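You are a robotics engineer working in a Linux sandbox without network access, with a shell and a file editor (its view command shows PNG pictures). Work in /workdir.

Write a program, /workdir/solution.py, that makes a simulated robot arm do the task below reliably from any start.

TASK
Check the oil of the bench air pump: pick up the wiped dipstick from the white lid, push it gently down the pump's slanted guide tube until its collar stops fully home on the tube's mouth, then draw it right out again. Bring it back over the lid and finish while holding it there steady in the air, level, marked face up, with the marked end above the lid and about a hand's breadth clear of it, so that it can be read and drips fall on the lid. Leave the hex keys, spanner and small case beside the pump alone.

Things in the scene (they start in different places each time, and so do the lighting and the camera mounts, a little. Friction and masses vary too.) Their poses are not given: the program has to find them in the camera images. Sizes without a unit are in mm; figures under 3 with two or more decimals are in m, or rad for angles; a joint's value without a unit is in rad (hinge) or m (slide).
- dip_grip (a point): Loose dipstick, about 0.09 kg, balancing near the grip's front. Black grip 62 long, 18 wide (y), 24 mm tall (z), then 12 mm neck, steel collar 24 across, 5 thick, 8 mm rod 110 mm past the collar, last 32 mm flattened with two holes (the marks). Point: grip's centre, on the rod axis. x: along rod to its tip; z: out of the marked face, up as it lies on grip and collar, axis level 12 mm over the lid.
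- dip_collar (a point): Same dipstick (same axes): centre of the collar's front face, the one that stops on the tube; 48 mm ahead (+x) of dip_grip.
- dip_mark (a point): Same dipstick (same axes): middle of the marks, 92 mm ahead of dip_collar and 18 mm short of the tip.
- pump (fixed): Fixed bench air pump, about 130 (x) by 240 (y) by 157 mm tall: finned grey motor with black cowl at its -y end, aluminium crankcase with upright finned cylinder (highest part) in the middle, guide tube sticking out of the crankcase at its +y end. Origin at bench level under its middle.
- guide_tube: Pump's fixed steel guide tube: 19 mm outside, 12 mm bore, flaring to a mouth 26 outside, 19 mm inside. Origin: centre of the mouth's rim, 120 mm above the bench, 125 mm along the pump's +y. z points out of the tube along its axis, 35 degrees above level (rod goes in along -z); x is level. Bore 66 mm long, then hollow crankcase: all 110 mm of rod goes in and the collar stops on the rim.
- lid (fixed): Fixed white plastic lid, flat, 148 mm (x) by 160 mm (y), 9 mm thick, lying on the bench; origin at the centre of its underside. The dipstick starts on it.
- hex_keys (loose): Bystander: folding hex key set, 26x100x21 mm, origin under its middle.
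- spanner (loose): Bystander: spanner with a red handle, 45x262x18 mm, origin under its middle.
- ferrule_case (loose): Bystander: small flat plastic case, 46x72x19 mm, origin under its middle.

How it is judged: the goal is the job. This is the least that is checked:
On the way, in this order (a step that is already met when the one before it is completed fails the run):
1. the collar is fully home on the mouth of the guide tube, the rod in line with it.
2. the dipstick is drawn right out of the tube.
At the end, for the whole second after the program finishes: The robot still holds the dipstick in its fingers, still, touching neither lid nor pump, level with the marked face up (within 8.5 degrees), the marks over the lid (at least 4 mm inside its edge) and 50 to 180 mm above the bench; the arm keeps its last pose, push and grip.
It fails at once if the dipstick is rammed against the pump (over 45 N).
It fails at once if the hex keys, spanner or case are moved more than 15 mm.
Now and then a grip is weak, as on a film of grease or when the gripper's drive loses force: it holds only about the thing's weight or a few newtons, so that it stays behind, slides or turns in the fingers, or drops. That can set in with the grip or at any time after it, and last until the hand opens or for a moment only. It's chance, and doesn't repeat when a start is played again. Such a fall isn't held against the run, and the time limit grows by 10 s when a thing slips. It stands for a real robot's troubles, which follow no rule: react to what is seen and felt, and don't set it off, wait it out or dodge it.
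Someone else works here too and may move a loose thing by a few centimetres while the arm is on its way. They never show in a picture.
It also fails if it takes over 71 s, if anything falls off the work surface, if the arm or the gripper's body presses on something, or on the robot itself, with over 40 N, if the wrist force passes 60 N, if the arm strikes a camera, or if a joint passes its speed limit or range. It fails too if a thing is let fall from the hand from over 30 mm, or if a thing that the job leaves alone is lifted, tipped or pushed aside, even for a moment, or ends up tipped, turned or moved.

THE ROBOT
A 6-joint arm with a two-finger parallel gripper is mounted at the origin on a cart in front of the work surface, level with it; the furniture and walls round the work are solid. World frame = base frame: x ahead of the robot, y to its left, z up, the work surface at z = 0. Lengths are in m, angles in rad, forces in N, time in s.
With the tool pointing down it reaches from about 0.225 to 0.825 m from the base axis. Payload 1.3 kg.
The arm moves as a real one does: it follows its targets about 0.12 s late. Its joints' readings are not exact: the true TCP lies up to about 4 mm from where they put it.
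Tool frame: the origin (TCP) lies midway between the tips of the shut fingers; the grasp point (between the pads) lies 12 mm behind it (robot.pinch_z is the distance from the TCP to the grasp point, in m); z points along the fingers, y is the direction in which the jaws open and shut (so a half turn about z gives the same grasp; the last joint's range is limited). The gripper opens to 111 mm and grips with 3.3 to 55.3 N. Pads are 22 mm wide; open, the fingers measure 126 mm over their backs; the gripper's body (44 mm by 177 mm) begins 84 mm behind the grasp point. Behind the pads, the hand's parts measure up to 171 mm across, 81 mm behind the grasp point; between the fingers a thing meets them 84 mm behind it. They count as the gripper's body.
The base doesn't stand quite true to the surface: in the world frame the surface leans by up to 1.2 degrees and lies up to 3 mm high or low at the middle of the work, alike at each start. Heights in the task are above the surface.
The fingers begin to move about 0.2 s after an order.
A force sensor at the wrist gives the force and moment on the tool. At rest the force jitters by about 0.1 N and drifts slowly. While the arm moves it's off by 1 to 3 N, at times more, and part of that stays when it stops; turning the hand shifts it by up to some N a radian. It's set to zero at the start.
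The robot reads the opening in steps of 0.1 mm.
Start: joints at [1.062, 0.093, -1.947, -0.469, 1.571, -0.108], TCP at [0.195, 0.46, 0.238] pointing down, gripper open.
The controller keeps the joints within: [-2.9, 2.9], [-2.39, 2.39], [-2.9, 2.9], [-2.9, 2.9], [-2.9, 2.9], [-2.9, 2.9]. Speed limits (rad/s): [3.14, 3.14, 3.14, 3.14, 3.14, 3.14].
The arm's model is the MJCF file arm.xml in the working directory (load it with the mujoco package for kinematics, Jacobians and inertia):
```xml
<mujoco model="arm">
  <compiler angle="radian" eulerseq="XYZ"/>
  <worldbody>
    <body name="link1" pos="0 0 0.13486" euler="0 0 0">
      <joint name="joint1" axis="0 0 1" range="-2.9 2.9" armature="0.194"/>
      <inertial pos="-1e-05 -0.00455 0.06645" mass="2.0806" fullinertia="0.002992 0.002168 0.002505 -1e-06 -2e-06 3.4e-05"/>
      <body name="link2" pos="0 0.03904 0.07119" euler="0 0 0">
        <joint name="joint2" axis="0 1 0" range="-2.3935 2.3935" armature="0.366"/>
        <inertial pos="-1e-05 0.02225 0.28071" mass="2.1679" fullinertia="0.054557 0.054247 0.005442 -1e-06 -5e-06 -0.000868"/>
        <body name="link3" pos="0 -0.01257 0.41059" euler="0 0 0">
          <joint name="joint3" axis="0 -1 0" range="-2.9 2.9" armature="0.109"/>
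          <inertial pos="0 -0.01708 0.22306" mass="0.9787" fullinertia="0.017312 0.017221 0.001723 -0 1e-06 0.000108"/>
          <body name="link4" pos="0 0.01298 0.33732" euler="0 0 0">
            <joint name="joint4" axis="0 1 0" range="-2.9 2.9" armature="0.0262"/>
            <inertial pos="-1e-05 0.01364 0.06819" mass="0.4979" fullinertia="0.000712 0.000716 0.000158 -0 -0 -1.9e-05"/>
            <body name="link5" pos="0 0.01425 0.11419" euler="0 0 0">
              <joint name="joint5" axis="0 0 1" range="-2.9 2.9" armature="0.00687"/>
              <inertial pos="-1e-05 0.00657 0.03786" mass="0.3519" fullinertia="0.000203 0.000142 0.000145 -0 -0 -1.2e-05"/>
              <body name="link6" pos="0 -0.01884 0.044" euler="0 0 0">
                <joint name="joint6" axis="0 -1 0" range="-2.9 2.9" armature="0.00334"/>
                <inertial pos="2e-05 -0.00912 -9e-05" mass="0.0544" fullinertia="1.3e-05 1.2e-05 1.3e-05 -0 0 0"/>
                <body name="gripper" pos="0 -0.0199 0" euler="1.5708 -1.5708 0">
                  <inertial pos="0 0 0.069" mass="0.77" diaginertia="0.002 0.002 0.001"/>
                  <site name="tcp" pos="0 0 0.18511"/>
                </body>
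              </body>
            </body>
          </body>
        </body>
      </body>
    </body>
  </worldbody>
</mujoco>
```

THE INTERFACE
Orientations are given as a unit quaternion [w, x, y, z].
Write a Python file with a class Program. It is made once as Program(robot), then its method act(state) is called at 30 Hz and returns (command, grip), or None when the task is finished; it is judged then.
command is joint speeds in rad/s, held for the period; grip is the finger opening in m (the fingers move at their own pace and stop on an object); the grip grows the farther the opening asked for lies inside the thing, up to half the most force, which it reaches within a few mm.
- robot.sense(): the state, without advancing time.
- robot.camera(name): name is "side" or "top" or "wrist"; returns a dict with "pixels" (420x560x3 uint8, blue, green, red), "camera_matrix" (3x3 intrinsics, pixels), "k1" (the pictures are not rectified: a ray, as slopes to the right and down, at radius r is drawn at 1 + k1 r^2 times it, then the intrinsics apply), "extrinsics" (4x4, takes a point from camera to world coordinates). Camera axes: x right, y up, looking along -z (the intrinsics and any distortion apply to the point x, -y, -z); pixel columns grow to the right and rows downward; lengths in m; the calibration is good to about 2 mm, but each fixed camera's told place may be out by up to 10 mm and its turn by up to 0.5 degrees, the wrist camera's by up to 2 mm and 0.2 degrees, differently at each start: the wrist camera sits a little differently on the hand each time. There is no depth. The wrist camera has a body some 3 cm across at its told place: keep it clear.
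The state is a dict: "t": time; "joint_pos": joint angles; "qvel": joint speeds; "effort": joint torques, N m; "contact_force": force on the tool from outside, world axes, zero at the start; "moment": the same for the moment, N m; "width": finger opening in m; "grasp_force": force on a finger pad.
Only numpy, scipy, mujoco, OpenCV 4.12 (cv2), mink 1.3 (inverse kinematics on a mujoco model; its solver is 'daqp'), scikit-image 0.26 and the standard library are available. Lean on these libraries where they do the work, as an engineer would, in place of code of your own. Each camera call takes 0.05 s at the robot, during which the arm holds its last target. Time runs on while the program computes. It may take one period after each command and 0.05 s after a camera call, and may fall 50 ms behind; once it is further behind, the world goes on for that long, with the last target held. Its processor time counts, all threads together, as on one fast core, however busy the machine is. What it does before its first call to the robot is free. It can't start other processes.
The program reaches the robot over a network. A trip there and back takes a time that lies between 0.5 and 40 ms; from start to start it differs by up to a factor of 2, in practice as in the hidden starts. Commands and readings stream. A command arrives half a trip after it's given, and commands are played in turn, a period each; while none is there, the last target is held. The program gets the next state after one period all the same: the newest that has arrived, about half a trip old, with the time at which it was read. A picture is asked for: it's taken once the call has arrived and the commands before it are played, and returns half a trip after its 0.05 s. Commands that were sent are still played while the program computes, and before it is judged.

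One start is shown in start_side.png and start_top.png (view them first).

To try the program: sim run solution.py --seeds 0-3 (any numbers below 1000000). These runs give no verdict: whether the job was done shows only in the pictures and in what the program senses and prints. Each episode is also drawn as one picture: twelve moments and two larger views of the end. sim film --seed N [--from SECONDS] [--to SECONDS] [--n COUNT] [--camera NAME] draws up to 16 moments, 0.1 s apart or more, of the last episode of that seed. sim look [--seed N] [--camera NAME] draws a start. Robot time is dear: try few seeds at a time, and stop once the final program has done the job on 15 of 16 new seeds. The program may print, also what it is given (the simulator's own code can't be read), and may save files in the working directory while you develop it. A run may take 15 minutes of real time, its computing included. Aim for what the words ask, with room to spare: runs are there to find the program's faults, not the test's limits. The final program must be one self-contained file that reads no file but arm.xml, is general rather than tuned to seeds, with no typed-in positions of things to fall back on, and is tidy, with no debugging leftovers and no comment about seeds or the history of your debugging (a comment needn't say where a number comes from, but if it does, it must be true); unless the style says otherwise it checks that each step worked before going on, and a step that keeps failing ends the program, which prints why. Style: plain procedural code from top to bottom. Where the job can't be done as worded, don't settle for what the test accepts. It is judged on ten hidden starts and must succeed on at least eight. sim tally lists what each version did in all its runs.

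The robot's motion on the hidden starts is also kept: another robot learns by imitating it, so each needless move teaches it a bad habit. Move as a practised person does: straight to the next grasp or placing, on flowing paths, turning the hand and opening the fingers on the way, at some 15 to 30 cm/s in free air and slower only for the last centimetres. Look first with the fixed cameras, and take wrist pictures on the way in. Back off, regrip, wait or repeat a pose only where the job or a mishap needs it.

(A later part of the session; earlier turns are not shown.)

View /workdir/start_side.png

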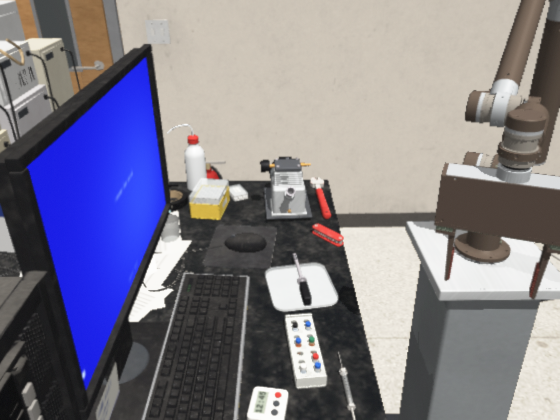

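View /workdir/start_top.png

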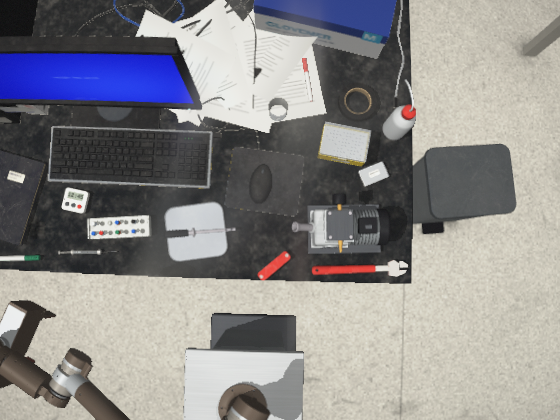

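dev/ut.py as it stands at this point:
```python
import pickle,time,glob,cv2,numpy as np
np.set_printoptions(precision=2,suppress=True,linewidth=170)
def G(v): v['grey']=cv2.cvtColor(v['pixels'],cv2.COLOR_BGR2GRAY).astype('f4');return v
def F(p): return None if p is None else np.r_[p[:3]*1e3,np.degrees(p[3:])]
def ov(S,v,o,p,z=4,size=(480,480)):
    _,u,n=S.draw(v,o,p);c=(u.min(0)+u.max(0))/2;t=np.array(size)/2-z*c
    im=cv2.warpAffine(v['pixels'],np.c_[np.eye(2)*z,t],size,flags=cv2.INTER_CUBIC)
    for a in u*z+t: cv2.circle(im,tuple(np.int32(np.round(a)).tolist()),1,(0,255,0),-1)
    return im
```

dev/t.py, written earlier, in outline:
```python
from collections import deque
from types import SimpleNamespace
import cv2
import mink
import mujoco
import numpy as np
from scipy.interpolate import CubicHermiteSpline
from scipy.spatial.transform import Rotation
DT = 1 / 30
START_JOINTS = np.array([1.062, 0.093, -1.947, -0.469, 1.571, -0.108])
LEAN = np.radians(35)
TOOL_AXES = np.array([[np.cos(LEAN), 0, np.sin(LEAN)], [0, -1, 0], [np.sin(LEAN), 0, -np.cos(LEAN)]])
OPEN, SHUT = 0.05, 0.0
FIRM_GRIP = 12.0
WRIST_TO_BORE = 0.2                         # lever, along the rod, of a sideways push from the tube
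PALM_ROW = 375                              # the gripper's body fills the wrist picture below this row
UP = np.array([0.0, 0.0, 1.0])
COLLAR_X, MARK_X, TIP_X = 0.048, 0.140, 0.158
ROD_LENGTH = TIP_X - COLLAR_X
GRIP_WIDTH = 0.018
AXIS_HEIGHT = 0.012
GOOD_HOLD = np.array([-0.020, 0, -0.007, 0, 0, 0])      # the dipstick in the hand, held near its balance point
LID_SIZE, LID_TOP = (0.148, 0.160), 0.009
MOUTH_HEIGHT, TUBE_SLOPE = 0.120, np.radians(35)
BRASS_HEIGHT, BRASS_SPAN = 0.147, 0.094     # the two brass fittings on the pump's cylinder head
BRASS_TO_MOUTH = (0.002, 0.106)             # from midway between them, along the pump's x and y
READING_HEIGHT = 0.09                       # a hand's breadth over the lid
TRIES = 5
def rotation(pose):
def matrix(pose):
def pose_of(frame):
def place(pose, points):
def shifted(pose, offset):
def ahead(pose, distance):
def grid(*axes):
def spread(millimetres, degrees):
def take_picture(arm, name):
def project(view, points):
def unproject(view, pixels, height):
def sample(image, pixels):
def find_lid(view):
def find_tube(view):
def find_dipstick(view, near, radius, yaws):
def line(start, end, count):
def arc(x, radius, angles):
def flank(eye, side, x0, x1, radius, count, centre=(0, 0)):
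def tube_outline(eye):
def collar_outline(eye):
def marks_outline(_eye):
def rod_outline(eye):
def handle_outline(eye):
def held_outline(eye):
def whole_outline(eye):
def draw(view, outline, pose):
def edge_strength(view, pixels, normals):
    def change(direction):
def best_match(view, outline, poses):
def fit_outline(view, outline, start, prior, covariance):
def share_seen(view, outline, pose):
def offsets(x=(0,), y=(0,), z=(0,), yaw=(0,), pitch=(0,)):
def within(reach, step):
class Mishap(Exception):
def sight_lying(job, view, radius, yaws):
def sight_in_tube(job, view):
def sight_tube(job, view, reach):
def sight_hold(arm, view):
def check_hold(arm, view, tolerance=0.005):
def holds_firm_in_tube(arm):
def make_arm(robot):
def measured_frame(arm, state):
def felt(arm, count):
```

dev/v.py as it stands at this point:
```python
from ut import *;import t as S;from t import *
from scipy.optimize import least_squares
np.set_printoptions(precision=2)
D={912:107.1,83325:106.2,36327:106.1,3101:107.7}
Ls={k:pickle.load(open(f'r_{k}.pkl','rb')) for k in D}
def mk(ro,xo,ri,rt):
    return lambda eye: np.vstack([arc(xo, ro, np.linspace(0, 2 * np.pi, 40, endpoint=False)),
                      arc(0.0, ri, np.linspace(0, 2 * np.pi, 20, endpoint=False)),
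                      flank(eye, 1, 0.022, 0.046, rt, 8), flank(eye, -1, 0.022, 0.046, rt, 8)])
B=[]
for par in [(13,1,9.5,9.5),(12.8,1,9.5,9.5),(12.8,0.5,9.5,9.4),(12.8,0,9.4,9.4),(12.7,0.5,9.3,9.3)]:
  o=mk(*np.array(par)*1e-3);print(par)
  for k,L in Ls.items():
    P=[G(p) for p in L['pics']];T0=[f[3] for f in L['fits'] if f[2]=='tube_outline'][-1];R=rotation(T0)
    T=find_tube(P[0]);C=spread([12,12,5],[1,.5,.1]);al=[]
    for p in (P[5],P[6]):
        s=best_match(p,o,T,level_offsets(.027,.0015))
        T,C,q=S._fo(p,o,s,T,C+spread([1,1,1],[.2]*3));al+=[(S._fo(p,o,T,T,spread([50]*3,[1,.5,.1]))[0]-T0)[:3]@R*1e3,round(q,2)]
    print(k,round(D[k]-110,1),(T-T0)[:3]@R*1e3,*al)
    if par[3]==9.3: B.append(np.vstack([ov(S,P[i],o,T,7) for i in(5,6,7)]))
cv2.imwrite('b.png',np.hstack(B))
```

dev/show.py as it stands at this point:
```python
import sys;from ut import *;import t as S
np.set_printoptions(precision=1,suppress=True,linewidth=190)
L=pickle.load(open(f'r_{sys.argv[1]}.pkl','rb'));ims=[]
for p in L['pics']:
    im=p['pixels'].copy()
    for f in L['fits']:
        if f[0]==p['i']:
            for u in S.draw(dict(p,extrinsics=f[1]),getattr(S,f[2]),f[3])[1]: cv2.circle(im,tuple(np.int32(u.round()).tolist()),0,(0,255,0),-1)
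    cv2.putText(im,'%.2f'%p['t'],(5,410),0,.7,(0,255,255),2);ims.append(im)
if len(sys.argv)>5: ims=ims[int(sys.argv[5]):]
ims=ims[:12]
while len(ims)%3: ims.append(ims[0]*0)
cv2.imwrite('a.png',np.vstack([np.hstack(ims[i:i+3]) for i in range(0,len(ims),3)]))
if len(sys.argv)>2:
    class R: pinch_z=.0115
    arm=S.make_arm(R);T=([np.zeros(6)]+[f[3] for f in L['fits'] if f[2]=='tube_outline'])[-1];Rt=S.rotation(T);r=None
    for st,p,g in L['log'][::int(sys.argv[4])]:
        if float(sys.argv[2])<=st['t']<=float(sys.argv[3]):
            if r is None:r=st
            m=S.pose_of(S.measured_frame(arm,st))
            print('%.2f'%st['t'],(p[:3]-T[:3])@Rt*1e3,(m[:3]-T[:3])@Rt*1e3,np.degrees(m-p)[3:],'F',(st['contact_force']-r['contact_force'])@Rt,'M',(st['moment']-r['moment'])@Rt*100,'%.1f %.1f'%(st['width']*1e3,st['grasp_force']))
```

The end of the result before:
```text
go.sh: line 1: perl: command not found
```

```bash
cd /workdir/dev; cat > go.sh <<'E'
cd /workdir/dev; cat p1.py p2.py hook.py $2 > t.py; cd ..; sim run dev/t.py --seeds $1 > dev/out.txt; python -c "
import re;print(re.sub(r' *\n +~',' ~',open('dev/out.txt').read()))" | grep -v -e drawn -e printed
E
ls -lt r_*; sim tally; cat > v.py <<'E'
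from ut import *;import t as S,os
np.set_printoptions(precision=1)
for f in sorted(glob.glob('r_*'),key=os.path.getmtime)[2:]:
    L=pickle.load(open(f,'rb'));print(f,L['log'][-1][0]['t'])
    for i,E,o,p,_,_ in L['fits']: print('  ',L['pics'][i]['t'],o,F(p),round(S._ss(dict(G(L['pics'][i]),extrinsics=E),getattr(S,o),p),2))
E
python v.py
```

```text
-rw-r--r-- 1 agent agent 7976765 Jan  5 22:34 r_89588.pkl
-rw-r--r-- 1 agent agent 7968781 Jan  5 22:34 r_48869.pkl
-rw-r--r-- 1 agent agent 7974769 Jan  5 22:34 r_36327.pkl
-rw-r--r-- 1 agent agent 7973272 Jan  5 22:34 r_3532.pkl
-rw-r--r-- 1 agent agent 7968781 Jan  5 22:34 r_78369.pkl
-rw-r--r-- 1 agent agent 7969280 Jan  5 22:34 r_3101.pkl
-rw-r--r-- 1 agent agent 7279477 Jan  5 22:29 r_912.pkl
-rw-r--r-- 1 agent agent 7261014 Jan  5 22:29 r_83325.pkl
version 1, dev/cap.py: 6 runs, on seeds 0-5; peak wrist force 0 N, highest fall 0 mm, largest shift of a thing to be left alone 0 mm
version 2, dev/ex.py: 3 runs, on seeds 0-2; peak wrist force 3 N, highest fall 0 mm, largest shift of a thing to be left alone 0 mm
version 3, dev/t.py: 4 runs, on seeds 0-3; peak wrist force 13 N, highest fall 0 mm, largest shift of a thing to be left alone 0 mm
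version 4, dev/t.py: 6 runs, on seeds 2-7; peak wrist force 12 N, highest fall 0 mm, largest shift of a thing to be left alone 0 mm
The program as it stands hasn't run.
r_3101.pkl 14.1
   2.325 whole_outline [485.6 139.4  22.8 -99.    0.1   0. ] 0.92
   2.9833 whole_outline [485.4 138.3  22.2 -99.1   0.1   0. ] 0.92
   4.3417 held_outline [-18.6   0.7  -7.9   0.1  -0.1   0. ] 0.89
   4.9 held_outline [-18.6   0.8  -7.9   0.   -0.1   0. ] 0.9
   5.7917 held_outline [-18.4   0.7  -8.    0.1   0.    0. ] 0.89
   5.7917 tube_outline [ 461.5 -126.1  120.2  -86.1   34.9   -0. ] 0.82
   6.8833 held_outline [-18.5   0.6  -8.    0.1  -0.    0. ] 0.85
   6.8833 tube_outline [ 462.  -126.7  121.6  -86.    35.7   -0. ] 0.84
   12.0667 held_outline [-18.5   0.6  -8.    0.1   0.    0. ] 0.82
   14.0 held_outline [-18.7   0.7  -8.    0.1  -0.2   0. ] 0.92
r_78369.pkl 14.1
   2.0917 whole_outline [466.5 174.4  21.4 -80.7   0.1  -0. ] 0.87
   2.8167 whole_outline [466.8 173.3  21.8 -80.6   0.2  -0. ] 0.85
   4.1833 held_outline [-18.7   0.7  -7.5   0.2   0.2   0. ] 0.85
   4.75 held_outline [-18.8   0.7  -7.5   0.2   0.2   0. ] 0.88
   5.7167 held_outline [-18.7   0.8  -7.5   0.1   0.2   0. ] 0.93
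   5.7167 tube_outline [ 513.7  -86.8  118.3 -100.7   34.9    0. ] 0.78
   6.9417 held_outline [-18.7   0.8  -7.6   0.1   0.2   0. ] 0.9
   6.9417 tube_outline [ 514.   -86.4  120.1 -100.4   35.7   -0. ] 0.83
   12.0667 held_outline [-18.7   0.7  -7.7   0.2  -0.2   0. ] 0.86
   14.0 held_outline [-18.7   0.8  -7.6   0.1   0.1   0. ] 0.89
r_3532.pkl 14.3833
   2.525 whole_outline [ 477.1  146.    22.1 -113.7    0.3    0. ] 0.91
   3.2167 whole_outline [ 476.9  145.3   22.5 -113.8    0.4    0. ] 0.89
   4.5833 held_outline [-18.8   0.2  -7.6  -0.    0.1   0. ] 0.85
   5.15 held_outline [-18.7   0.2  -7.6  -0.    0.1   0. ] 0.85
   6.1083 held_outline [-18.7  -0.4  -7.7   0.2   0.2   0. ] 0.86
   6.1083 tube_outline [ 522.1  -96.4  118.6 -100.1   35.     0. ] 0.62
   7.3333 held_outline [-18.7  -0.4  -7.7   0.2   0.2   0. ] 0.88
   7.3333 tube_outline [522.6 -95.8 120.3 -99.8  35.5  -0. ] 0.72
   12.4667 held_outline [-18.4  -0.2  -7.8   0.3   0.3   0. ] 0.84
   14.2917 held_outline [-18.7   0.   -7.8   0.3  -0.1   0. ] 0.88
r_36327.pkl 14.5083
   2.025 whole_outline [464.  194.8  22.2 -76.6   0.    0. ] 0.92
   2.7583 whole_outline [464.2 193.5  20.8 -76.4  -0.1   0. ] 0.94
   4.125 held_outline [-18.8   0.4  -8.1  -0.1  -0.1   0. ] 0.9
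   4.6833 held_outline [-18.7   0.3  -8.1  -0.   -0.    0. ] 0.89
   5.8833 held_outline [-18.8  -0.1  -8.2   0.1  -0.    0. ] 0.83
   5.8833 tube_outline [ 521.8 -103.   119.2 -105.5   34.9    0. ] 0.91
   7.1167 held_outline [-18.7   0.   -8.2   0.1  -0.1   0. ] 0.83
   7.1167 tube_outline [ 521.6 -103.2  118.3 -105.1   34.8    0. ] 0.75
   12.275 held_outline [-18.9  -0.1  -8.3   0.1  -0.6   0. ] 0.85
   14.4083 held_outline [-18.7   0.4  -8.3  -0.   -0.1   0. ] 0.9
r_48869.pkl 14.0917
   2.0917 whole_outline [493.7 162.4  24.3 -80.9   0.   -0. ] 0.89
   2.7833 whole_outline [493.9 161.3  23.9 -80.9   0.   -0. ] 0.83
   4.15 held_outline [-18.9   0.3  -7.2   0.1   0.2   0. ] 0.88
   4.7167 held_outline [-18.9   0.3  -7.3   0.    0.2   0. ] 0.86
   5.6417 held_outline [-18.7   0.2  -7.3   0.1   0.3   0. ] 0.85
   5.6417 tube_outline [ 502.  -119.6  121.4  -94.5   34.9   -0. ] 0.78
   6.8 held_outline [-18.8   0.1  -7.3   0.1   0.2   0. ] 0.93
   6.8 tube_outline [ 502.3 -120.8  123.   -94.5   35.8   -0. ] 0.83
   11.9667 held_outline [-18.8   0.1  -7.4   0.1   0.3   0. ] 0.9
   13.9917 held_outline [-18.9   0.2  -7.4   0.1   0.2   0. ] 0.8
r_89588.pkl 14.6167
   2.225 whole_outline [484.6 196.   22.5 -89.7   0.2   0. ] 0.92
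   2.925 whole_outline [484.6 194.7  22.  -89.7   0.2   0. ] 0.91
   4.2833 held_outline [-18.7   1.2  -7.7   0.2  -0.    0. ] 0.91
   4.85 held_outline [-18.7   1.2  -7.7   0.2  -0.    0. ] 0.86
   5.875 held_outline [-18.6   1.   -7.8   0.3  -0.    0. ] 0.88
   5.875 tube_outline [ 520.7  -88.3  121.1 -100.5   34.9   -0. ] 0.74
   7.075 held_outline [-18.6   1.1  -7.9   0.2  -0.1   0. ] 0.93
   7.075 tube_outline [ 520.6  -89.6  122.  -100.2   35.7   -0. ] 0.82
   12.4583 held_outline [-18.6   0.5  -7.9   0.5  -0.4   0. ] 0.85
   14.525 held_outline [-18.6   1.1  -7.9   0.3  -0.2   0. ] 0.88
```

```bash
cd /workdir/dev; python show.py 36327 6.6 12.5 4; python show.py 48869 6.3 12 4; bash go.sh 8-15
```

```text
6.65 [-176.7    1.3    8.8] [-186.1    5.9    7.9] [-0.2 -4.   0.3] F [0. 0. 0.] M [0. 0. 0.] 17.8 27.6
6.78 [-169.9    1.1    9.1] [-178.3    4.5   11.7] [-0.  -1.4  0.4] F [-1.6  0.9  0. ] M [ 1.3 -0.7  0.9] 17.8 27.6
6.92 [-163.6    1.1    9.1] [-170.5    3.    11.6] [ 0.  -0.6  0.3] F [-2.   0.3  1.2] M [ 0.4 -1.4  0.9] 17.8 27.6
7.05 [-158.2    1.1    8.9] [-165.     1.7   10.3] [ 0.1 -0.1  0.1] F [-2.   0.1  0.1] M [ 0.4 -0.8  0.8] 17.8 27.6
7.24 [-153.5    0.9    8.8] [-158.3    1.2   10.4] [ 0.1 -0.2  0.2] F [-1.2  0.4  0.9] M [ 0.6 -7.1  1.2] 17.8 27.6
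7.38 [-149.     0.5    8.5] [-156.1    1.    10.1] [-0.   0.1  0.2] F [-2.2 -0.1  0.5] M [0.5 0.5 0.7] 17.8 27.6
7.51 [-144.6    0.     8.2] [-151.7    0.4   10. ] [-0.   0.1  0.2] F [-1.7  0.8 -0.1] M [ 0.6 -1.2  0.4] 17.8 27.6
7.64 [-140.    -0.1    8.2] [-147.5   -0.    10.1] [0.1 0.1 0.3] F [-1.8  0.5  0.5] M [ 0.2 -0.9 -0.2] 17.8 27.6
7.78 [-135.3   -0.1    8.2] [-142.4   -0.1    9.7] [0.1 0.  0.3] F [-1.7 -0.3 -0.1] M [-0.3 -0.9 -0.8] 17.8 27.6
7.91 [-130.7   -0.1    8.2] [-137.1   -0.2    8.9] [0.1 0.  0.1] F [-1.5 -0.3  0.8] M [ 1.1 -0.6  0.7] 17.8 27.6
8.04 [-126.    -0.1    8.2] [-132.1   -0.1    8.5] [ 0.  -0.   0.1] F [-2.2 -0.1  0.2] M [ 1.1 -0.6 -0.2] 17.8 27.6
8.18 [-121.    -0.1    8.2] [-127.3   -0.1    8.3] [ 0. -0.  0.] F [-1.6  0.3  0.6] M [ 0.2 -0.8  1. ] 17.8 27.6
8.31 [-114.2   -0.1    8.2] [-121.9    0.1    8.6] [ 0.  -0.2  0.1] F [-1.9  0.  -0.1] M [ 1.2 -2.9  1.1] 17.8 27.6
8.44 [-105.1   -0.1    8.2] [-115.6    0.1    8.6] [ 0.  -0.2  0.1] F [-1.2  1.1  0.8] M [ 0.1 -4.3  0.3] 17.8 27.6
8.57 [-94.4  -0.1   8.2] [-107.1    0.1    8.6] [ 0.1 -0.1  0.1] F [-1.1  0.6  0.3] M [ 0.7 -8.4  0.3] 17.8 27.6
8.71 [-83.8  -0.1   8.2] [-96.7   0.1   8.6] [ 0.  -0.1  0.1] F [-1.4  0.7  0.3] M [  0.6 -14.1   0.8] 17.8 27.6
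8.84 [-73.1  -0.1   8.2] [-86.1   0.2   8.7] [ 0.  -0.1  0.1] F [-1.7 -0.4  2.3] M [  0.4 -18.6   0.3] 17.8 27.6
8.97 [-62.4  -0.1   8.4] [-75.5   0.2   8.8] [ 0.  -0.1  0.1] F [-1.8  0.4  1.9] M [  0.3 -23.2  -0.5] 17.8 27.6
9.11 [-51.8  -0.1   8.6] [-64.9   0.2   8.9] [ 0.  -0.1  0.1] F [-1.8  0.1  2.2] M [ -0.1 -24.8   0. ] 17.8 27.6
9.24 [-43.3  -0.1   8.8] [-54.3   0.2   9. ] [ 0.  -0.1  0.1] F [-2.3  0.4  1.4] M [  0.5 -27.7  -0.2] 17.8 27.6
9.38 [-38.4  -0.1   9.1] [-45.3   0.1   9.1] [-0.  -0.1  0.1] F [-2.1  0.4  2.6] M [ -0.3 -30.   -0.2] 17.8 27.6
9.51 [-36.   -0.1   9.4] [-39.7   0.    9.2] [ 0. -0.  0.] F [-1.3  0.1  2.5] M [  0.5 -28.4   0.1] 17.8 27.6
9.64 [-34.4  -0.1   9.7] [-36.9  -0.1   9.3] [0. 0. 0.] F [-1.8  0.7  2.5] M [ -0.2 -24.7  -0.4] 17.8 27.6
9.78 [-32.8  -0.1   9.8] [-35.2  -0.1   9.4] [0. 0. 0.] F [-1.8  0.3  2.1] M [ -0.3 -21.8   0.3] 17.8 27.6
9.91 [-31.2  -0.1   9.8] [-33.6  -0.2   9.4] [ 0.  0. -0.] F [-1.8  0.3  2. ] M [  0.5 -19.8   0. ] 17.8 27.6
10.04 [-29.6  -0.1   9.8] [-32.   -0.2   9.5] [ 0.   0.1 -0. ] F [-2.4  0.   1.9] M [  0.1 -18.8  -0.3] 17.8 27.6
10.18 [-28.1  -0.1   9.8] [-31.4   0.1   9.5] [0.1 0.2 0.1] F [-4.  -0.6  2.6] M [-14.1  -1.9 -12.6] 17.8 27.6
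10.31 [-27.   -0.1   9.8] [-31.4   0.4   9.3] [0.3 0.1 0.2] F [-4.8 -1.1  4.4] M [-25.8 -11.6 -25.1] 17.8 27.6
10.44 [-26.5  -0.1   9.8] [-31.5   0.4   9.1] [ 0.5 -0.   0.3] F [-6.4 -2.7  6.7] M [-51.  -19.6 -50.5] 17.8 27.6
10.57 [-26.5  -0.1   9.8] [-31.5   0.4   9.1] [0.5 0.  0.4] F [-7.6 -3.6  7.3] M [-68.4 -11.3 -65. ] 17.8 27.6
10.78 [-30.   -0.1   9.8] [-31.5   0.4   9.1] [0.5 0.  0.4] F [-7.9 -3.9  7.4] M [-70.8  -9.6 -66.5] 17.8 27.6
10.91 [-38.9  -0.1   9.8] [-31.5   0.4   9.1] [ 0.4 -0.   0.3] F [-6.7 -2.5  7.3] M [-48.4 -16.5 -46.8] 17.8 27.6
11.04 [-51.9  -0.1   9.8] [-31.6  -0.1   9.1] [ 0.6 -0.1 -0.1] F [-4.5  1.7  4.6] M [ 18.9 -22.9  24.8] 17.8 27.6
11.18 [-65.3   0.1  10. ] [-40.3  -1.    8.8] [-0.2 -0.4 -0.6] F [-1.2  2.1  3.1] M [ 38.7 -55.8  40.1] 17.8 27.6
11.31 [-78.6   0.6  10.8] [-57.1  -0.9   8.6] [-0.2 -0.2 -0.5] F [-0.9  1.7  3.1] M [ 31.  -54.3  35.5] 17.8 27.6
11.51 [-91.9   0.8  11.4] [-79.3  -0.7   8.9] [-0.   0.1 -0.3] F [-2.2  0.4  1.8] M [  6.3 -33.3   7.5] 17.8 27.6
11.64 [-105.3    0.9   11.8] [-89.1  -0.7   9.1] [-0.1  0.1 -0.3] F [-1.1  0.7  0.6] M [ 11.9 -22.7  15.1] 17.8 27.6
11.78 [-118.6    0.9   11.8] [-102.8   -0.5    9.5] [-0.1  0.2 -0.3] F [-1.8  0.6  0.9] M [ 4.8 -9.   5.1] 17.8 27.6
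11.91 [-131.9    0.9   11.8] [-116.3   -0.3    9.9] [-0.1  0.2 -0.2] F [-2.1  0.5  0.4] M [ 0.7 -0.6  1.2] 17.8 27.6
12.04 [-145.3    0.9   11.8] [-129.4    0.2   10.7] [-0.   0.1 -0.1] F [-1.7  0.2  0.2] M [ 1.2 -1.1  0.5] 17.8 27.6
12.18 [-158.6    0.9   11.8] [-142.5    0.5   11.2] [-0.   0.1 -0.1] F [-1.6  0.5 -0.5] M [ 1.3 -0.7  0.8] 17.8 27.6
12.38 [-172.     0.3   10.7] [-162.2    0.8   11.4] [0.1 0.3 0.1] F [-2.1  0.3  0.2] M [2.6 0.7 1.7] 17.8 27.6
6.37 [-174.3   -0.6    2.8] [-183.4    1.8    2.6] [-0.1 -3.2  0.2] F [0. 0. 0.] M [0. 0. 0.] 17.8 27.6
6.50 [-167.7   -0.6    3.1] [-175.3    1.7    6.5] [ 0.1 -1.4  0.3] F [-0.   0.2 -0.5] M [ 2.8 -4.3  1.9] 17.8 27.6
6.63 [-161.6   -0.6    3.1] [-170.     0.3    5.6] [ 0.1 -0.2  0.3] F [ 1.  -0.1 -0.6] M [-0.3 -3.8 -0.9] 17.8 27.6
6.77 [-156.3   -0.6    3. ] [-164.7   -0.3    6.6] [ 0.3 -0.1  0.5] F [ 0.2  0.6 -1.1] M [ 1.2 -4.2 -0.5] 17.8 27.6
6.97 [-151.8   -0.5    4. ] [-157.    -0.7    5.4] [ 0.2 -0.5  0.3] F [-0.2  0.3  0. ] M [ 0.4 -3.3 -0.7] 17.8 27.6
7.10 [-147.7   -0.3    6. ] [-154.7   -0.6    3.8] [ 0.1 -0.1  0.2] F [-0.3 -0.3 -0.7] M [ 0.4 -3.2 -0.2] 17.8 27.6
7.23 [-143.4   -0.2    7.3] [-149.1   -0.3    5.8] [ 0.1 -0.3  0.1] F [ 0.3  0.1 -0.7] M [ 1.1 -3.9  0.2] 17.8 27.6
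7.37 [-138.8   -0.2    7.4] [-143.2   -0.2    8.1] [-0.  -0.4  0. ] F [-0.2  0.2  0. ] M [ 1.5 -4.4 -0.1] 17.8 27.6
7.50 [-134.1   -0.2    7.4] [-139.1   -0.2    7.8] [-0.  -0.2  0. ] F [ 0.7  0.3 -0.7] M [ 0.9 -4.5  0.1] 17.8 27.6
7.63 [-129.4   -0.2    7.4] [-134.7   -0.2    7.6] [-0.  -0.1  0. ] F [ 0.3  0.5 -0.9] M [ 1.3 -4.4  0.2] 17.8 27.6
7.77 [-124.8   -0.2    7.4] [-130.2   -0.2    7.5] [ 0.  -0.1  0. ] F [-0.1  0.4 -0.1] M [ 1.5 -5.2  0.4] 17.8 27.6
7.90 [-119.3   -0.2    7.4] [-125.6   -0.2    7.4] [ 0. -0.  0.] F [-0.1  0.2 -0.2] M [ 0.7 -5.3  0.2] 17.8 27.6
8.03 [-111.9   -0.2    7.4] [-120.4   -0.1    7.4] [ 0. -0.  0.] F [ 0.6  0.3 -0.6] M [ 1.  -4.7  0.6] 17.8 27.6
8.17 [-102.1   -0.2    7.4] [-113.3   -0.1    7.4] [ 0. -0.  0.] F [-0.4  0.4 -0.4] M [ 1.5 -4.2  0.8] 17.8 27.6
8.30 [-91.5  -0.2   7.4] [-103.9   -0.1    7.4] [ 0. -0.  0.] F [ 0.8 -0.1 -0.9] M [ 1.7 -4.9  0.2] 17.8 27.6
8.43 [-80.8  -0.2   7.4] [-93.3  -0.2   7.4] [-0. -0.  0.] F [-0.5  0.6 -0.9] M [ 0.8 -4.2 -0.3] 17.8 27.6
8.57 [-70.1  -0.2   7.4] [-82.7  -0.2   7.4] [-0. -0.  0.] F [-0.6  0.2 -0.9] M [ 1.1 -4.6 -0.2] 17.8 27.6
8.70 [-59.5  -0.2   7.4] [-72.   -0.1   7.4] [-0. -0.  0.] F [-0.4  0.3  0.5] M [ 1.9 -5.6  0.3] 17.8 27.6
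8.83 [-49.1  -0.2   7.4] [-61.4  -0.1   7.5] [ 0. -0.  0.] F [ 0.   0.7 -0.4] M [ 0.9 -7.4 -0.1] 17.8 27.6
8.97 [-41.8  -0.2   7.4] [-51.   -0.1   7.5] [-0. -0.  0.] F [ 0.   0.6 -0.6] M [  1.9 -10.4   0.1] 17.8 27.6
9.10 [-37.9  -0.2   7.4] [-43.2  -0.2   7.6] [-0.  -0.1  0. ] F [ 0.1  0.2 -0.3] M [  1.7 -12.9   0.3] 17.8 27.6
9.23 [-35.9  -0.2   7.4] [-38.7  -0.1   7.6] [-0.  -0.1  0. ] F [0.9 0.3 0.2] M [  0.5 -12.6   0.4] 17.8 27.6
9.37 [-34.3  -0.2   7.4] [-36.5  -0.    7.6] [ 0. -0.  0.] F [ 0.2  0.8 -0.1] M [  0.9 -14.9   0.8] 17.8 27.6
9.50 [-32.7  -0.2   7.4] [-34.8  -0.    7.6] [ 0. -0.  0.] F [0.4 0.3 0.1] M [  1.  -16.1   0.8] 17.8 27.6
9.63 [-31.1  -0.2   7.4] [-33.2  -0.1   7.6] [ 0. -0.  0.] F [0.1 0.3 0.1] M [  1.2 -16.7   0.2] 17.8 27.6
9.77 [-29.5  -0.2   7.4] [-31.5  -0.1   7.6] [ 0. -0.  0.] F [0.1 0.2 0.3] M [  1.3 -18.6   0.1] 17.8 27.6
9.90 [-27.9  -0.2   7.4] [-29.9  -0.1   7.6] [ 0. -0.  0.] F [-0.6  0.1  0.1] M [  1.  -19.4   0.3] 17.8 27.6
10.03 [-26.7  -0.2   7.4] [-29.5   0.1   7.4] [0.1 0.  0.1] F [-3.3 -2.3  2.6] M [-44.8  -0.9 -42.5] 17.8 27.6
10.17 [-26.7  -0.2   7.4] [-29.5   0.1   7.1] [ 0.2 -0.1  0.1] F [-5.7 -5.2  5.1] M [-88.   -0.  -82.6] 17.8 27.6
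10.30 [-27.4  -0.2   7.4] [-29.5   0.1   7. ] [ 0.2 -0.1  0.1] F [-5.7 -5.2  5.4] M [-91.5  -0.  -85.6] 17.8 27.6
10.50 [-32.4  -0.2   7.4] [-29.5   0.1   7. ] [ 0.2 -0.1  0.1] F [-5.8 -5.2  5.4] M [-91.7   0.4 -86. ] 17.8 27.6
10.63 [-42.7  -0.2   7.4] [-29.5   0.1   7. ] [-0.1 -0.2  0. ] F [-3.3 -1.8  4.7] M [-34.1 -30.2 -33.6] 17.8 27.6
10.77 [-56.   -0.2   7.4] [-33.8  -1.8   6.7] [-0.  -0.3 -0.5] F [2.4 2.  3. ] M [ 32.4 -79.6  31.7] 17.8 27.6
10.90 [-69.3   0.1   8. ] [-49.1  -1.6   6.4] [-0.1 -0.2 -0.4] F [0.8 1.9 3.9] M [ 22.6 -70.4  28.1] 17.8 27.6
11.03 [-82.7   0.3   8.8] [-64.9  -1.4   6.3] [-0.1 -0.  -0.4] F [-0.3 -0.5  2.4] M [ 11.4 -58.4  16.3] 17.8 27.6
11.23 [-96.    0.3   9.4] [-81.2  -1.3   6.6] [-0.1  0.1 -0.4] F [1.5 0.8 0.6] M [  9.1 -45.2  15.1] 17.8 27.6
11.37 [-109.3    0.3    9.6] [-94.3  -0.8   7.1] [-0.1  0.2 -0.2] F [ 1.2  0.2 -0.6] M [  1.2 -22.1   0.9] 17.8 27.6
11.50 [-122.7    0.3    9.7] [-108.2   -0.5    7.5] [-0.   0.3 -0.2] F [-0.   0.4 -0.2] M [ 2.  -5.6  1. ] 17.8 27.6
11.63 [-136.     0.3    9.7] [-121.2   -0.2    8.3] [ 0.   0.2 -0.1] F [ 0.7  0.7 -0.2] M [ 1.2 -6.4  1. ] 17.8 27.6
11.77 [-149.3    0.3    9.7] [-134.2   -0.     8.9] [ 0.   0.1 -0. ] F [-0.   1.3 -0.1] M [ 2.  -5.4  0.7] 17.8 27.6
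11.90 [-162.7    0.3    9.7] [-147.4    0.1    9.2] [ 0.  0. -0.] F [ 0.3 -0.1  0.3] M [ 1.  -5.3  0.6] 17.8 27.6
seed 8: ran (15.51 s)
  peaks (forces smoothed over 0.04 s; joint_speed as a share of its limit): {'wrist_N': 11.87, 'joint_speed': 0.52}
      2.42 whole [ 493.5  141.9   22.1 -103.5    0.1    0. ] ~whole 0.87 
      3.12 whole [ 493.3  141.2   21.8 -103.5    0.1    0. ] ~whole 0.83 
      4.49 held [-18.9   1.5  -7.5  -0.    0.1  -0. ]
      5.06 held [-18.9   1.5  -7.5  -0.1   0.    0. ] ~marks 0.83 ~collar 0.88 x=-18.9
      5.99 held [-18.8   1.8  -7.6  -0.2   0.1   0. ] ~marks 0.83 ~collar 0.88 x=-18.8
      5.99 tube [455.7 -82.1 120.6 -78.1  34.9  -0. ] ~tube 0.83 
      7.12 held [-18.8   1.6  -7.6  -0.2   0.1   0. ] ~marks 0.83 ~collar 0.88 x=-18.8
      7.12 tube [456.4 -83.2 121.4 -78.1  35.7  -0. ] ~tube 0.82 
      12.36 held [-18.8   1.6  -7.7  -0.2   0.2   0. ] ~marks 0.67 ~collar 0.94 x=-18.8
      14.09 held [-18.8   1.7  -7.7  -0.1  -0.1   0. ] ~marks 1.00 ~collar 0.78 x=-18.8
    Done: the dipstick went home, came out and is held over the lid.
    log 52619
seed 9: ran (19.9 s)
  peaks (forces smoothed over 0.04 s; joint_speed as a share of its limit): {'wrist_N': 9.48, 'joint_speed': 0.55}
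      2.29 whole [476.7 194.7  23.6 -95.7   0.1   0. ] ~whole 0.94 
      3.02 whole [476.3 193.7  22.7 -95.5   0.1   0. ] ~whole 0.87 
      4.39 held [-18.8  -0.2  -7.9  -0.    0.    0. ]
      4.96 held [-18.3  -0.4  -8.   -0.1   3.3   0. ] ~marks 0.33 
      4.96 held [-0.2 -1.3  7.6 -0.4 70.4 -0. ] ~held 0.61 
    At 5.0 s, the dipstick has slipped in the fingers.
    While laying it down, the dipstick has slipped out of the fingers.
      5.72 whole [471.5 191.9  21.7 -95.6   0.2   0. ] ~whole 0.92 
      6.12 whole [471.7 193.2  20.9 -95.6  -0.2   0. ] ~whole 0.92 
      6.86 whole [471.6 192.2  21.2 -95.6  -0.1   0. ] ~whole 0.89 
      8.22 held [-19.4  -0.2  -7.5  -0.   -0.    0. ]
      8.79 held [-19.4  -0.2  -7.5   0.   -0.1   0. ] ~marks 0.92 ~collar 0.94 x=-19.4
      9.82 held [-19.4   0.2  -7.6  -0.1  -0.1   0. ] ~marks 0.83 ~collar 0.84 x=-19.4
      9.82 tube [ 483.1 -125.9  121.   -78.3   35.    -0. ] ~tube 0.64 
      11.08 held [-19.4   0.2  -7.7  -0.2  -0.1   0. ] ~marks 0.83 ~collar 0.78 x=-19.4
      11.08 tube [ 483.5 -126.4  122.3  -78.5   35.8   -0. ] ~tube 0.75 
      16.22 held [-19.3   0.1  -7.7  -0.2  -0.1   0. ] ~marks 0.83 ~collar 0.75 x=-19.3
      18.48 held [-19.4  -0.1  -7.7  -0.   -0.2   0. ] ~marks 0.88 ~collar 0.94 x=-19.4
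    Done: the dipstick went home, came out and is held over the lid.
    log 14702
seed 10: ran (15.52 s)
  peaks (forces smoothed over 0.04 s; joint_speed as a share of its limit): {'wrist_N': 8.9, 'joint_speed': 0.51}
      2.19 whole [476.  124.5  22.4 -86.6   0.   -0. ] ~whole 0.93 
      2.92 whole [475.9 122.7  20.9 -86.7  -0.1  -0. ] ~whole 0.89 
      4.32 held [-18.7   1.9  -7.8   0.4   0.1  -0. ]
      4.88 held [-18.6   1.8  -7.9   0.4   0.1   0. ] ~marks 0.88 ~collar 0.78 x=-18.6
      5.97 held [-18.6   1.6  -7.9   0.5   0.1   0. ] ~marks 0.92 ~collar 0.81 x=-18.6
      5.97 tube [ 543.6 -135.5  115.9 -103.6   34.8    0. ] ~tube 0.72 
      7.24 held [-18.4   1.5  -8.    0.6   0.1   0. ] ~marks 0.96 ~collar 0.75 x=-18.4
      7.24 tube [ 544.4 -132.1  117.8 -103.5   34.7    0. ] ~tube 0.71 
      12.19 held [-18.5   1.5  -8.    0.5  -0.1   0. ] ~marks 0.88 ~collar 0.81 x=-18.5
      14.12 held [-18.6   1.7  -8.    0.5   0.    0. ] ~marks 0.96 ~collar 0.84 x=-18.6
    Done: the dipstick went home, came out and is held over the lid.
    log 11084
seed 11: ran (19.88 s)
  peaks (forces smoothed over 0.04 s; joint_speed as a share of its limit): {'wrist_N': 16.38, 'joint_speed': 0.52}
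      2.33 whole [510.  129.3  20.9 -99.4   0.    0. ] ~whole 0.93 
      3.02 whole [510.4 128.   19.1 -99.3  -0.2  -0. ] ~whole 0.91 
      4.42 held [-19.3   0.1  -7.   -0.2   0.1   0. ]
      4.98 held [-19.3   0.1  -7.   -0.1   0.1   0. ] ~marks 0.92 ~collar 0.81 x=-19.3
      6.25 held [-19.4   0.   -7.   -0.1   0.1   0. ] ~marks 0.79 ~collar 0.81 x=-19.4
      6.25 tube [ 432.4 -126.7  119.1  -70.3   34.9    0. ] ~tube 0.83 
      7.47 held [-19.3  -0.2  -7.    0.    0.1   0. ] ~marks 0.92 ~collar 0.88 x=-19.3
      7.47 tube [ 433.6 -127.2  119.7  -70.7   35.6   -0. ] ~tube 0.76 ~collar 0.69 x=-28.3 ~collar 0.09 x=-19.3
    At 12.0 s, the grip gave way in the tube.
      12.78 handle [414.7 -87.9 142.8 -70.2  32.   -0. ] ~handle 0.46 
      13.64 collar [-20.8   1.1  -8.3   0.1   0.3  -0. ]
      16.53 held [-20.8   0.7  -8.4   1.3  -1.9   0. ] ~marks 0.79 ~collar 0.75 x=-20.8
      18.47 held [-20.8   0.8  -8.4   1.3  -1.8   0. ] ~marks 0.83 ~collar 0.72 x=-20.8
    Done: the dipstick went home, came out and is held over the lid.
    log 34695
seed 12: ran (15.54 s)
  peaks (forces smoothed over 0.04 s; joint_speed as a share of its limit): {'wrist_N': 9.45, 'joint_speed': 0.53}
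      2.09 whole [473.2 176.6  24.2 -80.9   0.   -0. ] ~whole 0.87 
      2.83 whole [473.2 175.5  24.4 -80.8   0.1   0. ] ~whole 0.89 
      4.19 held [-18.7   0.9  -7.7   0.1   0.1   0. ]
      4.76 held [-18.7   0.9  -7.8   0.2   0.1   0. ] ~marks 0.88 ~collar 0.72 x=-18.7
      5.72 held [-18.7   0.6  -7.8   0.3   0.1   0. ] ~marks 0.83 ~collar 0.81 x=-18.7
      5.72 tube [ 521.4  -91.9  120.7 -102.6   35.    -0. ] ~tube 0.58 
      7.02 held [-18.6   0.6  -7.9   0.3   0.2   0. ] ~marks 0.79 ~collar 0.88 x=-18.6
      7.02 tube [ 521.8  -92.1  122.1 -101.9   35.8   -0. ] ~tube 0.72 
      12.13 held [-18.6   0.5  -8.    0.4  -0.5   0. ] ~marks 0.96 ~collar 0.88 x=-18.6
      14.13 held [-18.7   0.9  -8.    0.3  -0.1   0. ] ~marks 1.00 ~collar 0.72 x=-18.7
    Done: the dipstick went home, came out and is held over the lid.
    log 16457
seed 13: ran (16.0 s)
  peaks (forces smoothed over 0.04 s; joint_speed as a share of its limit): {'wrist_N': 8.61, 'joint_speed': 0.55}
      2.26 whole [486.5 204.8  24.1 -91.9   0.1   0. ] ~whole 0.90 
      2.99 whole [486.3 203.9  23.8 -91.9   0.2   0. ] ~whole 0.84 
      4.36 held [-18.7  -0.3  -7.9   0.    0.1   0. ]
      4.92 held [-18.7  -0.3  -7.9  -0.    0.1   0. ] ~marks 0.96 ~collar 0.88 x=-18.7
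      5.97 held [-18.6  -0.3  -8.   -0.    0.1   0. ] ~marks 0.92 ~collar 0.81 x=-18.6
      5.97 tube [527.3 -91.1 121.3 -98.7  35.   -0. ] ~tube 0.72 
      7.28 held [-18.6  -0.4  -8.    0.    0.1   0. ] ~marks 0.92 ~collar 0.84 x=-18.6
      7.28 tube [527.4 -91.8 122.6 -98.7  35.8  -0. ] ~tube 0.78 
      12.43 held [-18.6  -0.4  -8.1   0.1  -0.4   0. ] ~marks 1.00 ~collar 0.84 x=-18.6
      14.60 held [-18.6  -0.3  -8.1  -0.    0.    0. ] ~marks 0.96 ~collar 0.84 x=-18.6
    Done: the dipstick went home, came out and is held over the lid.
    log 18302
seed 14: ran (15.92 s)
  peaks (forces smoothed over 0.04 s; joint_speed as a share of its limit): {'wrist_N': 9.2, 'joint_speed': 0.53}
      2.39 whole [ 494.2  160.9   22.2 -101.4    0.1   -0. ] ~whole 0.92 
      3.12 whole [ 493.9  159.8   21.9 -101.3    0.1    0. ] ~whole 0.90 
      4.48 held [-18.7   0.2  -7.8   0.    0.1   0. ]
      5.05 held [-18.7   0.2  -7.9   0.    0.    0. ] ~marks 0.83 ~collar 0.81 x=-18.7
      6.04 held [-18.7   0.2  -7.9   0.    0.    0. ] ~marks 0.88 ~collar 0.81 x=-18.7
      6.04 tube [ 474.1 -122.   119.8  -74.2   35.     0. ] ~tube 0.67 
      7.34 held [-18.6   0.4  -8.   -0.    0.1   0. ] ~marks 0.92 ~collar 0.88 x=-18.6
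      7.34 tube [ 474.3 -122.2  119.6  -73.8   35.1    0. ] ~tube 0.67 
      12.44 held [-18.7   0.4  -8.   -0.1   0.    0. ] ~marks 0.88 ~collar 0.84 x=-18.7
      14.51 held [-18.7   0.2  -8.    0.   -0.    0. ] ~marks 0.96 ~collar 0.81 x=-18.7
    Done: the dipstick went home, came out and is held over the lid.
    log 81666
seed 15: ran (15.74 s)
  peaks (forces smoothed over 0.04 s; joint_speed as a share of its limit): {'wrist_N': 8.34, 'joint_speed': 0.51}
      2.09 whole [477.3 124.7  24.6 -80.9  -0.1   0. ] ~whole 0.69 
      2.79 whole [477.7 123.2  22.5 -80.5  -0.2   0. ] ~whole 0.82 
      4.19 held [-18.9   2.8  -7.9   0.4  -0.1   0. ]
      4.76 held [-18.9   2.9  -7.9   0.4  -0.1   0. ] ~marks 0.92 ~collar 0.78 x=-18.9
      5.83 held [-18.9   2.   -8.    0.7  -0.    0. ] ~marks 0.79 ~collar 0.78 x=-18.9
      5.83 tube [ 540.3  -99.3  121.9 -111.2   35.1   -0. ] ~tube 0.75 
      7.12 held [-18.8   2.1  -8.    0.6  -0.    0. ] ~marks 0.75 ~collar 0.81 x=-18.8
      7.12 tube [ 540.5 -100.   122.2 -110.6   35.5   -0. ] ~tube 0.66 
      12.53 held [-18.8   2.2  -8.1   0.5  -0.2   0. ] ~marks 0.75 ~collar 0.84 x=-18.8
      14.32 held [-18.9   1.9  -8.1   0.4  -0.3   0. ] ~marks 0.92 ~collar 0.66 x=-18.9
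    Done: the dipstick went home, came out and is held over the lid.
    log 35052
8 run
```

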